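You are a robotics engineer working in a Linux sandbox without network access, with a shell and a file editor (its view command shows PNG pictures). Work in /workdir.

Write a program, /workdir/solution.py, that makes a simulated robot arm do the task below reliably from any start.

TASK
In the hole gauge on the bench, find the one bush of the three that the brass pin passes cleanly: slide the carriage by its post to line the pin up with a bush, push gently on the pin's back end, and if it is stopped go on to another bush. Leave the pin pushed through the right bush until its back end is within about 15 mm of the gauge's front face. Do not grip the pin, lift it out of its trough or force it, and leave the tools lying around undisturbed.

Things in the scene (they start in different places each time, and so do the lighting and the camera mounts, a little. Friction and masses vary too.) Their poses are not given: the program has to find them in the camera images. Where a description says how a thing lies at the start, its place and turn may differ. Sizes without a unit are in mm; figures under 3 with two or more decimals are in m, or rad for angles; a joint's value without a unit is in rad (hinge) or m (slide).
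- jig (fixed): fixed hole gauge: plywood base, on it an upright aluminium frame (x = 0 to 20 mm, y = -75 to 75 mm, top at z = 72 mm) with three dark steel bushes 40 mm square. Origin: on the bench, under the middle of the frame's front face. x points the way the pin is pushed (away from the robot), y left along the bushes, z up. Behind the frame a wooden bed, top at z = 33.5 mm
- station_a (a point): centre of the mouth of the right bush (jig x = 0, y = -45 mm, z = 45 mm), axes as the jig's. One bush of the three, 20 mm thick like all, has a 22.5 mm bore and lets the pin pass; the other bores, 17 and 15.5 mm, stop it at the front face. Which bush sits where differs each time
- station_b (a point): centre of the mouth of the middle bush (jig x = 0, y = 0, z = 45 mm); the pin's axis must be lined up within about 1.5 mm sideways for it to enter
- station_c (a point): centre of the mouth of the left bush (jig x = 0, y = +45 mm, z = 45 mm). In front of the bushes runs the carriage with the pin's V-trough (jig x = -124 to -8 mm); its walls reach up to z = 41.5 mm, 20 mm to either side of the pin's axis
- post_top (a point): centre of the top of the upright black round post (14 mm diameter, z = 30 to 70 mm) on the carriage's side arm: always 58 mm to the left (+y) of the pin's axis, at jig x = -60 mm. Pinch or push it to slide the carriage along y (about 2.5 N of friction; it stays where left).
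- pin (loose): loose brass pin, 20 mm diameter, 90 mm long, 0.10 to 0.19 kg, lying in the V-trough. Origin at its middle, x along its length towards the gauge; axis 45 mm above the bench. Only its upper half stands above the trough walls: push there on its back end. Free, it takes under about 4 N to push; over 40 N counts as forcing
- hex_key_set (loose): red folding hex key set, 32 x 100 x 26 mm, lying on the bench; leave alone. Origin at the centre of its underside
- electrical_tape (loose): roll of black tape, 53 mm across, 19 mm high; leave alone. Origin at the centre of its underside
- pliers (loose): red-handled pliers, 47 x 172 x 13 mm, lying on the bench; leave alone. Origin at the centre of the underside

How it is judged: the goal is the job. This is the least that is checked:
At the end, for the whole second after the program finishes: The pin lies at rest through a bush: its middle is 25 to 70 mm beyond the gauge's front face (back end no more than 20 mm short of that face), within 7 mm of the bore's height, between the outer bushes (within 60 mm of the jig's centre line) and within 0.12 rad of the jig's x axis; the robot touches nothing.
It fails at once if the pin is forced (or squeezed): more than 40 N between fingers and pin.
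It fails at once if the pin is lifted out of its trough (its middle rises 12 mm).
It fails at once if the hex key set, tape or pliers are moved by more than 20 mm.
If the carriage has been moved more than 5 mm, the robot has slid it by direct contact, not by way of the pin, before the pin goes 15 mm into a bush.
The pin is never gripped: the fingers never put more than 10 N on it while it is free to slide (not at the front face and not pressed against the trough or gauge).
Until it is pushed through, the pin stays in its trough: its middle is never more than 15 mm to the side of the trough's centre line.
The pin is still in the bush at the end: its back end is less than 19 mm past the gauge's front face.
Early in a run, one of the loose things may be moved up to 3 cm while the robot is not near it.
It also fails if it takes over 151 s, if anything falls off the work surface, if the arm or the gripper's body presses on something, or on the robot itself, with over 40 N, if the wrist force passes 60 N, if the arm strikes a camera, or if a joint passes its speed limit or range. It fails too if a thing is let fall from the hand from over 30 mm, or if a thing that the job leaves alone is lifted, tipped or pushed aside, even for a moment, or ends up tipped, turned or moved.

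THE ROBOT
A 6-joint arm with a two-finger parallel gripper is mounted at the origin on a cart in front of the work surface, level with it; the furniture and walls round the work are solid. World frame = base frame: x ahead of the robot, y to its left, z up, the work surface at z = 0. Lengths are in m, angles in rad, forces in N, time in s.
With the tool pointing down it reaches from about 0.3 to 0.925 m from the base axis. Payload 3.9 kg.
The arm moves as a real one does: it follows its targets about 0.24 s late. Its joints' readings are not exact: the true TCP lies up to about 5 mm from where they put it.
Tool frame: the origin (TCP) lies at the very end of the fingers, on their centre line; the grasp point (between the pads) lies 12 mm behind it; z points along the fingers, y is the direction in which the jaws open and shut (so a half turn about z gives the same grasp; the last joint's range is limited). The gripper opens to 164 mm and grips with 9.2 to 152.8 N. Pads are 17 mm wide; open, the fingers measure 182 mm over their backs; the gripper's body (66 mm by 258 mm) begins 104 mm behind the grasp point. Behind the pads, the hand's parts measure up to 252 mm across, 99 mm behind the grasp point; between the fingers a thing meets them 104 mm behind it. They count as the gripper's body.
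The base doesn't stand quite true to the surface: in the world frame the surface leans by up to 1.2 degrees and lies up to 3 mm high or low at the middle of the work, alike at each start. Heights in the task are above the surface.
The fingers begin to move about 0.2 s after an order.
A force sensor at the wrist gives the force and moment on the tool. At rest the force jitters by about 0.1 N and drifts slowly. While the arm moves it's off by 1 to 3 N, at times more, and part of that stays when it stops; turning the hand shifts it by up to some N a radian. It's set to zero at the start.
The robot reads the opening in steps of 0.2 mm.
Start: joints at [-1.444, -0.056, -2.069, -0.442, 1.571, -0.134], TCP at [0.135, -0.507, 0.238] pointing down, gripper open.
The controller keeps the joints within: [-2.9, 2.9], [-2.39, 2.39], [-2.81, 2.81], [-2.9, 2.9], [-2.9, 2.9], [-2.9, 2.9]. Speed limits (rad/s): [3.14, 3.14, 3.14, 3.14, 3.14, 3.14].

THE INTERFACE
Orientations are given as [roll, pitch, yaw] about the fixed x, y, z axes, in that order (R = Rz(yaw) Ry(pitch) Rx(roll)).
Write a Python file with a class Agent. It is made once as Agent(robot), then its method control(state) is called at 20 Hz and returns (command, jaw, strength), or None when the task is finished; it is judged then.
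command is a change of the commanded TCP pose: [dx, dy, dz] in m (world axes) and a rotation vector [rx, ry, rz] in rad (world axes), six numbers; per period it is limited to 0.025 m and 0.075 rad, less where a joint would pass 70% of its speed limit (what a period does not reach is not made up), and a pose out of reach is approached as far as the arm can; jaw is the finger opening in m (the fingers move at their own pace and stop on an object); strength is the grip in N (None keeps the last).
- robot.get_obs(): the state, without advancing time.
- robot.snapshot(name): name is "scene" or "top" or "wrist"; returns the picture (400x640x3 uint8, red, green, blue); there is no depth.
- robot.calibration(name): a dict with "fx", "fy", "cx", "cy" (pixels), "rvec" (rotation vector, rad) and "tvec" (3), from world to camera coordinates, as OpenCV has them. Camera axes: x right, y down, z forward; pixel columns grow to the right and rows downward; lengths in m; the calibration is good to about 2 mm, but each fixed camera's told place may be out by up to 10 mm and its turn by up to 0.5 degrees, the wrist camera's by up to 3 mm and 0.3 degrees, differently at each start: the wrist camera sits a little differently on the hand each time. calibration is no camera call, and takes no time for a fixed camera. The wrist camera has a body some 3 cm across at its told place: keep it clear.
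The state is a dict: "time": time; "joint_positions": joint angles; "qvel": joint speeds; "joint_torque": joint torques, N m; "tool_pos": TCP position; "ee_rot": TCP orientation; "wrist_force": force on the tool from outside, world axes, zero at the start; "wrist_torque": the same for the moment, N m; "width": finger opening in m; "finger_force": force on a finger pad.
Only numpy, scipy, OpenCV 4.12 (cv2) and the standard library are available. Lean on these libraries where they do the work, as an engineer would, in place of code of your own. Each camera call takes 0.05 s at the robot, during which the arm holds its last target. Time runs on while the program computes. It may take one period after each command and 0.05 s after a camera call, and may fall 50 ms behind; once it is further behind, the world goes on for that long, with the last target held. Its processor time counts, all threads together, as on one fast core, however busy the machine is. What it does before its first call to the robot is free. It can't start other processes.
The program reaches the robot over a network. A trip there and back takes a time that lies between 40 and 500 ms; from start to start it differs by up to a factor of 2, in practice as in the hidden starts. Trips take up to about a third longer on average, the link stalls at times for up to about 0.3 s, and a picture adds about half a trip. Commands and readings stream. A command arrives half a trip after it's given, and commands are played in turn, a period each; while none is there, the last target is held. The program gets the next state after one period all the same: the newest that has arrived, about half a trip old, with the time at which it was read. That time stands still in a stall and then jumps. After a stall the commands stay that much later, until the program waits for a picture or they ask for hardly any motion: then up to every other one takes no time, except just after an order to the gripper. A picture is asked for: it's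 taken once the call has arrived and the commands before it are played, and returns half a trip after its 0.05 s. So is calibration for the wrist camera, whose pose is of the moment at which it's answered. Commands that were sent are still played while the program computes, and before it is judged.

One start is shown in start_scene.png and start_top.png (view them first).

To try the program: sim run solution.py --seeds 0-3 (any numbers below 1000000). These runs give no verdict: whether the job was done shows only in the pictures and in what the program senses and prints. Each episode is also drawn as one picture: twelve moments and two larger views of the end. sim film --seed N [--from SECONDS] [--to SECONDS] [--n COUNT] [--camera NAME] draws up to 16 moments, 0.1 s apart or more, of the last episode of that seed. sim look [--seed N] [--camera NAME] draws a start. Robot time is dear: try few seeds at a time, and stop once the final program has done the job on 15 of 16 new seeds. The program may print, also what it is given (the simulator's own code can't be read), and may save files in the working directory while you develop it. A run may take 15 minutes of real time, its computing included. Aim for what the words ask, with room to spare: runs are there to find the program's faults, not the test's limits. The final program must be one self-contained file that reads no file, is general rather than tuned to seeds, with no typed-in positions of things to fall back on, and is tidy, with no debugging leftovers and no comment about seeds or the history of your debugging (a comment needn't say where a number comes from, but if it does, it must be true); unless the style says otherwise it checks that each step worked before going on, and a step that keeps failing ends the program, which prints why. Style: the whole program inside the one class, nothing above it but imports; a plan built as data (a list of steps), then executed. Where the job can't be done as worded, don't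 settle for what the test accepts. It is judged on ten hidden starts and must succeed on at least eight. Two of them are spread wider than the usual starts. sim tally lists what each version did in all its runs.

View /workdir/start_scene.png

View /workdir/start_top.png

```bash
cd /workdir; ls -la; sim --help; sim run --help; sim look --help; sim film --help; nproc; python3 -V
```

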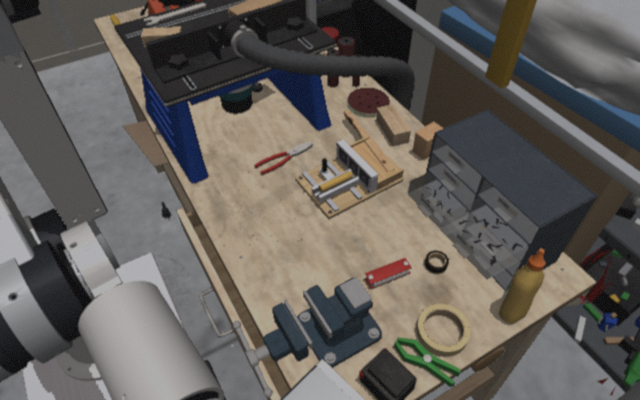

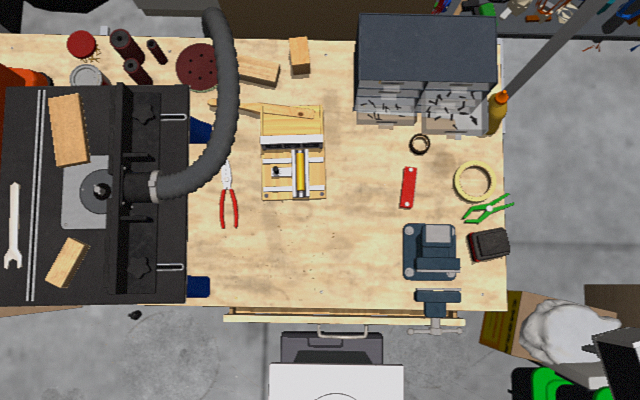

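```text
total 832
drwxr-xr-x  3 agent agent   4096 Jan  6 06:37 .
drwxr-xr-x 23 root  root    4096 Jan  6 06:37 ..
drwxr-xr-x  2 agent agent   4096 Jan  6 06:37 pics
-rw-r--r--  1 agent agent 406199 Jan  1  1970 start_scene.png
-rw-r--r--  1 agent agent 429402 Jan  1  1970 start_top.png
usage: sim [-h] {run,look,film,tally} ...

positional arguments:
  {run,look,film,tally}

options:
  -h, --help            show this help message and exit
usage: sim run [-h] [--seeds SEEDS] [--film] program

positional arguments:
  program

options:
  -h, --help     show this help message and exit
  --seeds SEEDS
  --film
usage: sim look [-h] [--seed SEED] [--camera CAMERA]

options:
  -h, --help       show this help message and exit
  --seed SEED
  --camera CAMERA
usage: sim film [-h] [--seed SEED] [--from START] [--to STOP] [--n N]
                [--camera CAMERA]

options:
  -h, --help       show this help message and exit
  --seed SEED
  --from START
  --to STOP
  --n N
  --camera CAMERA
4
Python 3.13.15
```

```bash
cd /workdir; for s in 1 2 3 4 5 6; do sim look --seed $s --camera top; done; sim look --seed 1 --camera wrist; ls pics; sim tally
```

```text
picture: /workdir/pics/look_1.png
picture: /workdir/pics/look_2.png
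picture: /workdir/pics/look_3.png
picture: /workdir/pics/look_4.png
picture: /workdir/pics/look_5.png
picture: /workdir/pics/look_6.png
picture: /workdir/pics/look_7.png
look_1.png
look_2.png
look_3.png
look_4.png
look_5.png
look_6.png
look_7.png
no runs yet
```

```bash
cd /workdir; python3 -c "
import cv2,numpy as np
im=[cv2.imread(f'pics/look_{i}.png') for i in range(1,8)]
print([i.shape for i in im])
cv2.imwrite('m.png',np.vstack([np.hstack(im[0:2]),np.hstack(im[2:4]),np.hstack(im[4:6])]))
"
```

View /workdir/m.png

View /workdir/pics/look_7.png

```text
[(400, 640, 3), (400, 640, 3), (400, 640, 3), (400, 640, 3), (400, 640, 3), (400, 640, 3), (400, 640, 3)]
```

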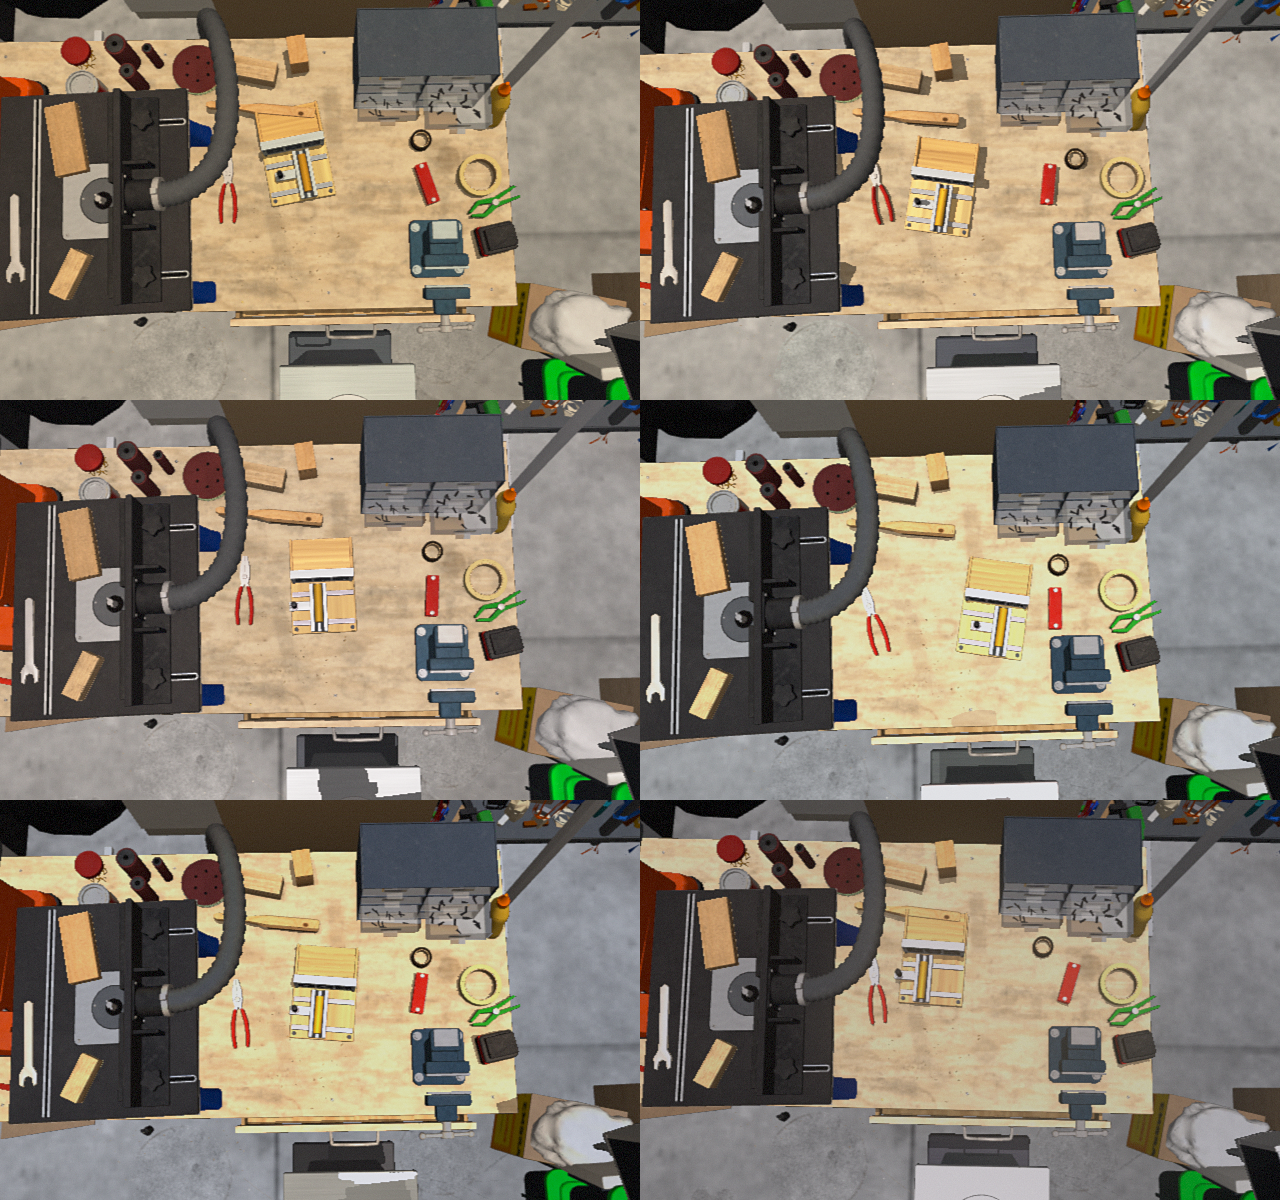

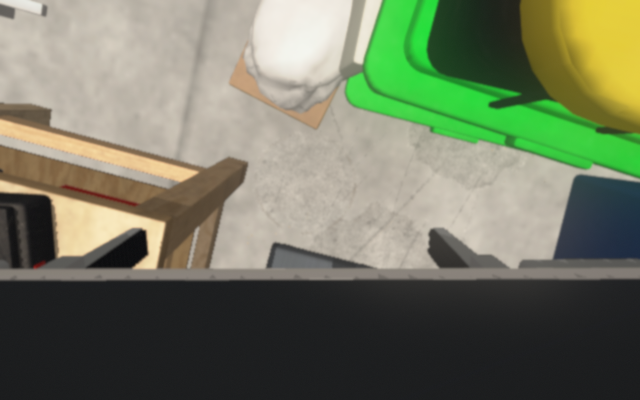

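```bash
cd /workdir; mkdir -p d; cat > p0.py <<'E'
import numpy as np, cv2, pickle
class Agent:
    def __init__(s, robot):
        s.r=robot
    def control(s, st):
        np.set_printoptions(precision=4,suppress=True)
        print(st)
        out={'st':st}
        for n in ['top','scene','wrist']:
            c=s.r.calibration(n); im=s.r.snapshot(n); out[n]=(c,im)
            R=cv2.Rodrigues(np.array(c['rvec'],float))[0]
            print(n,c,'\npos',-R.T@np.array(c['tvec']),'\n',R.T, s.r.get_obs()['time'])
        pickle.dump(out,open('d/p0.pkl','wb'))
        return None
E
sim run p0.py --seeds 1; ls d pics
```

```text
seed 1: ran (3.43 s)
  peaks (forces smoothed over 0.04 s; joint_speed as a share of its limit): {'wrist_N': 0.03, 'joint_speed': 0.0}
  printed:
    {'time': 0.0, 'joint_positions': array([-1.4442, -0.0562, -2.0695, -0.4414,  1.5708, -0.1342]), 'qvel': array([-0.0002,  0.0001, -0.0026, -0.0002,  0.0033,  0.003 ]), 'joint_torque': array([ -0.1179, -31.3622,  29.609 ,  -7.8207,   0.0054,   0.0093]), 'tool_pos': array([ 0.1353, -0.5068,  0.238 ]), 'ee_rot': array([-3.1414,  0.0011, -1.31  ]), 'wrist_force': array([0., 0., 0.]), 'wrist_torque': array([0.0056, 0.0037, 0.0021]), 'finger_force': 0.0, 'width': 0.164016}
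    top {'fx': 566.8032242040053, 'fy': 566.8032242040053, 'cx': 328.89556448068316, 'cy': 202.52847676094183, 'rvec': array([ 2.1293, -2.171 ,  0.1395]), 'tvec': array([0.0567, 0.5225, 1.3068])} 
    pos [0.3445 0.0427 1.3651] 
     [[-0.019  -0.9909  0.1334]
     [-0.9998  0.0196  0.0029]
     [-0.0055 -0.1333 -0.9911]] 0.3917
    scene {'fx': 491.9568290347275, 'fy': 491.9568290347275, 'cx': 322.6272165738968, 'cy': 195.16443231177735, 'rvec': array([ 2.3378, -0.6253,  0.235 ]), 'tvec': array([-0.4643,  0.292 ,  0.939 ])} 
    pos [ 0.2003 -0.5913  0.8904] 
     [[ 0.8673 -0.3718  0.3311]
     [-0.4978 -0.6419  0.5832]
     [-0.0043 -0.6706 -0.7418]] 0.9583
    wrist {'fx': 415.2372852246022, 'fy': 415.2372852246022, 'cx': 318.72571143458043, 'cy': 197.99221512175646, 'rvec': array([-0.4027,  3.0686,  0.3383]), 'tvec': array([-0.0158,  0.4824,  0.5904])} 
    pos [ 0.1392 -0.5832  0.4712] 
     [[-0.9662 -0.2518 -0.0559]
     [-0.258   0.9429  0.2105]
     [-0.0003  0.2178 -0.976 ]] 1.9583
1 run
d:
p0.pkl

pics:
look_1.png
look_2.png
look_3.png
look_4.png
look_5.png
look_6.png
look_7.png
```

```bash
cd /workdir; python3 -c "
import cv2,numpy as np,pickle
o=pickle.load(open('d/p0.pkl','rb'))
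for n in ['top','scene']:
    cv2.imwrite(f'd/{n}.png',cv2.resize(o[n][1][...,::-1],None,fx=2.5,fy=2.5,interpolation=cv2.INTER_CUBIC))
"
```

View /workdir/d/top.png

View /workdir/d/scene.png

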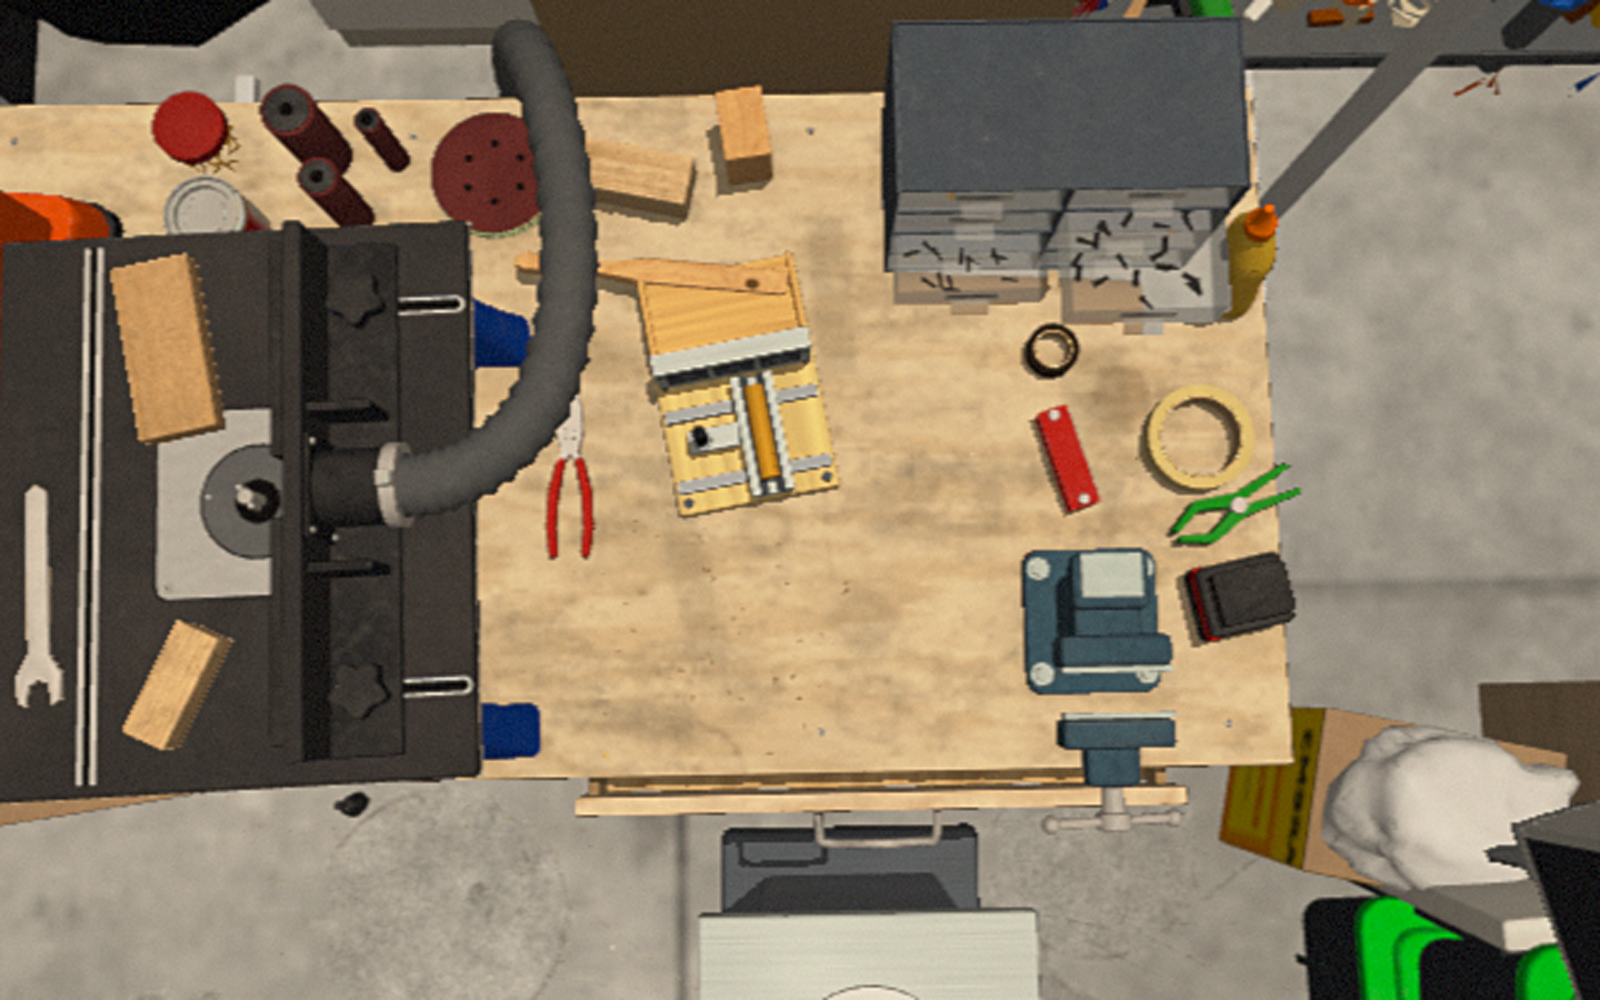

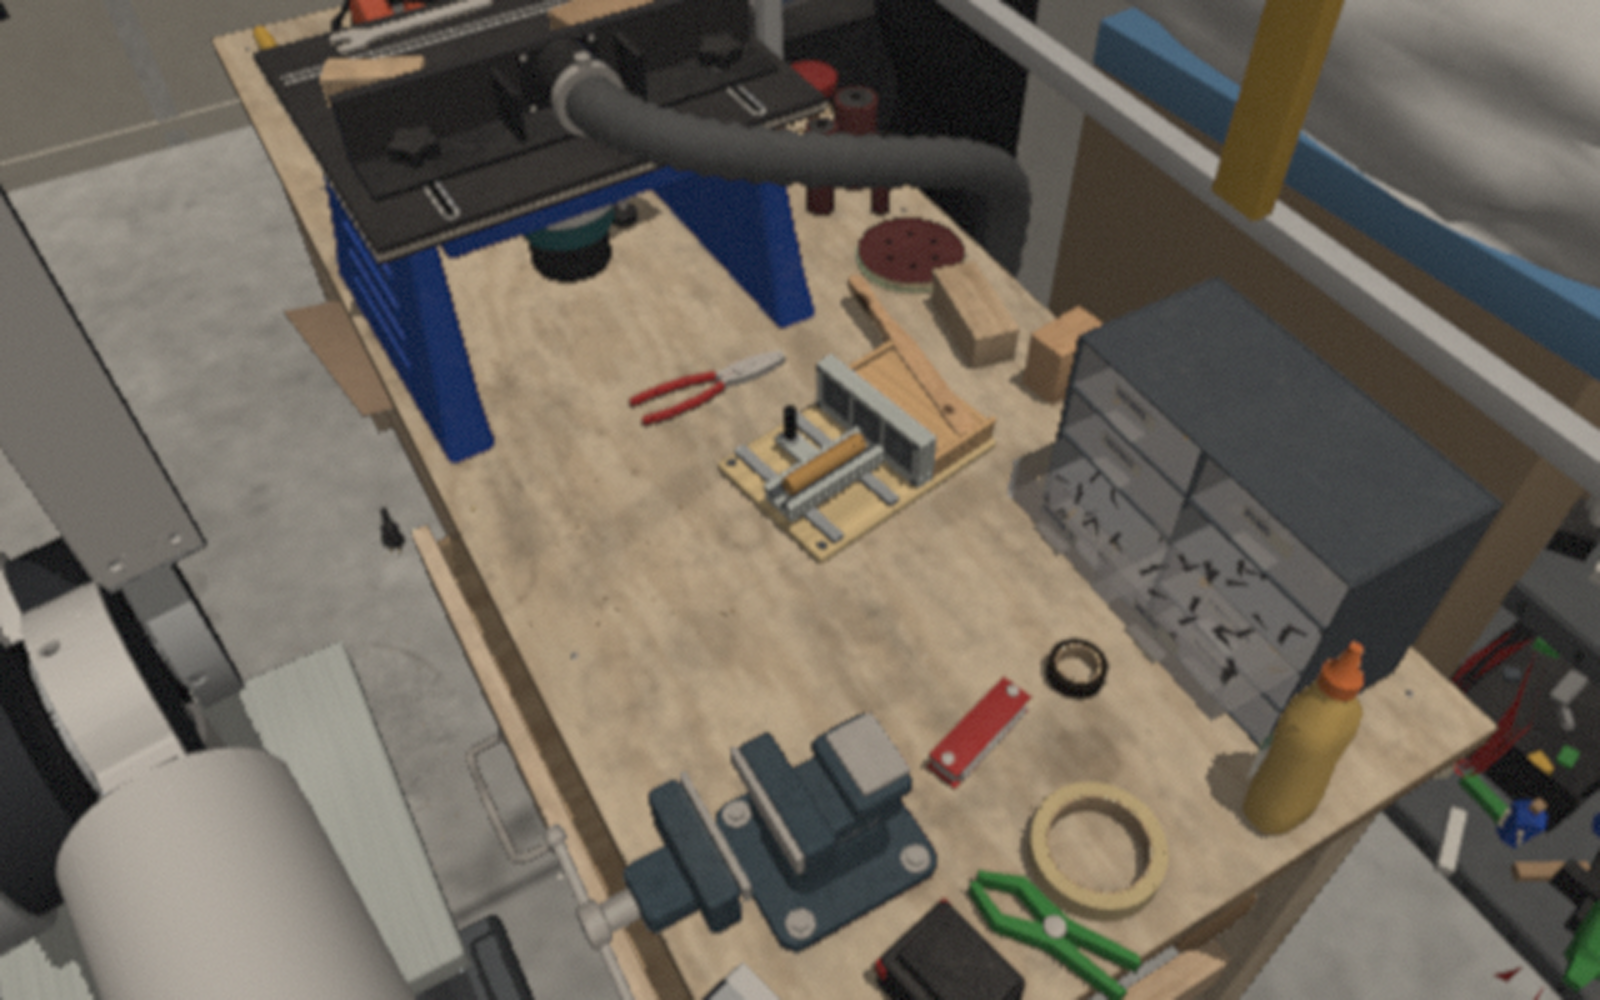

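```bash
cd /workdir; cat > tri.py <<'E'
import cv2,numpy as np,pickle
np.set_printoptions(precision=3,suppress=True)
o=pickle.load(open('d/p0.pkl','rb'))
def ray(c,u,v):
    R=cv2.Rodrigues(np.array(c['rvec']))[0];p=-R.T@c['tvec'];d=R.T@np.array([(u-c['cx'])/c['fx'],(v-c['cy'])/c['fy'],1]);return p,d/np.linalg.norm(d)
def tri(a,b):
    rs=[ray(o[n][0],x[0]/2.5-.3,x[1]/2.5-.3) for n,x in(('top',a),('scene',b))]
    A=sum(np.eye(3)-np.outer(d,d) for p,d in rs);B=sum((np.eye(3)-np.outer(d,d))@p for p,d in rs);X=np.linalg.solve(A,B)
    return X,np.linalg.norm(np.cross(X-rs[0][0],rs[0][1]))
for n,a,b in [('table near',(478,775),(380,250)),('table far',(468,224),(833,103)),('hose clamp',(392,484),(587,95)),('hose mid',(535,420),(720,150)),('hose mid2',(567,250),(860,165)),('cab fl',(895,192),(1080,342)),('cab fr',(1247,187),(1352,585)),('post',(699,434),(790,409)),('frame l',(651,357),(829,357)),('frame r',(808,328),(935,436)),('screw',(688,503),(732,462)),('screw',(827,477),(822,546)),('vice',(1112,573),(866,750)),('bottle',(1270,208),(1356,648))]: print(n,*tri(a,b))
E
python3 tri.py
```

```text
table near [0.298 0.312 0.266] 0.006947714513705832
table far [0.74  0.325 0.262] 0.010524955674151182
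hose clamp [0.515 0.367 0.316] 0.006219382078705227
hose mid [0.578 0.259 0.297] 0.01864241203619076
hose mid2 [0.723 0.248 0.242] 0.010914796120133425
cab fl [ 0.776 -0.024  0.208] 0.007841583810809013
cab fr [ 0.773 -0.323  0.214] 0.009086199308861422
post [0.598 0.158 0.064] 0.007970031492100153
frame l [0.671 0.204 0.063] 0.0058768687540072
frame r [0.696 0.054 0.068] 0.00750763136404653
screw [0.541 0.175 0.004] 0.007570399723731608
screw [0.565 0.04  0.002] 0.00791604545425701
vice [ 0.456 -0.213  0.102] 0.006169202745989671
bottle [ 0.764 -0.351  0.181] 0.007571498371342523
```

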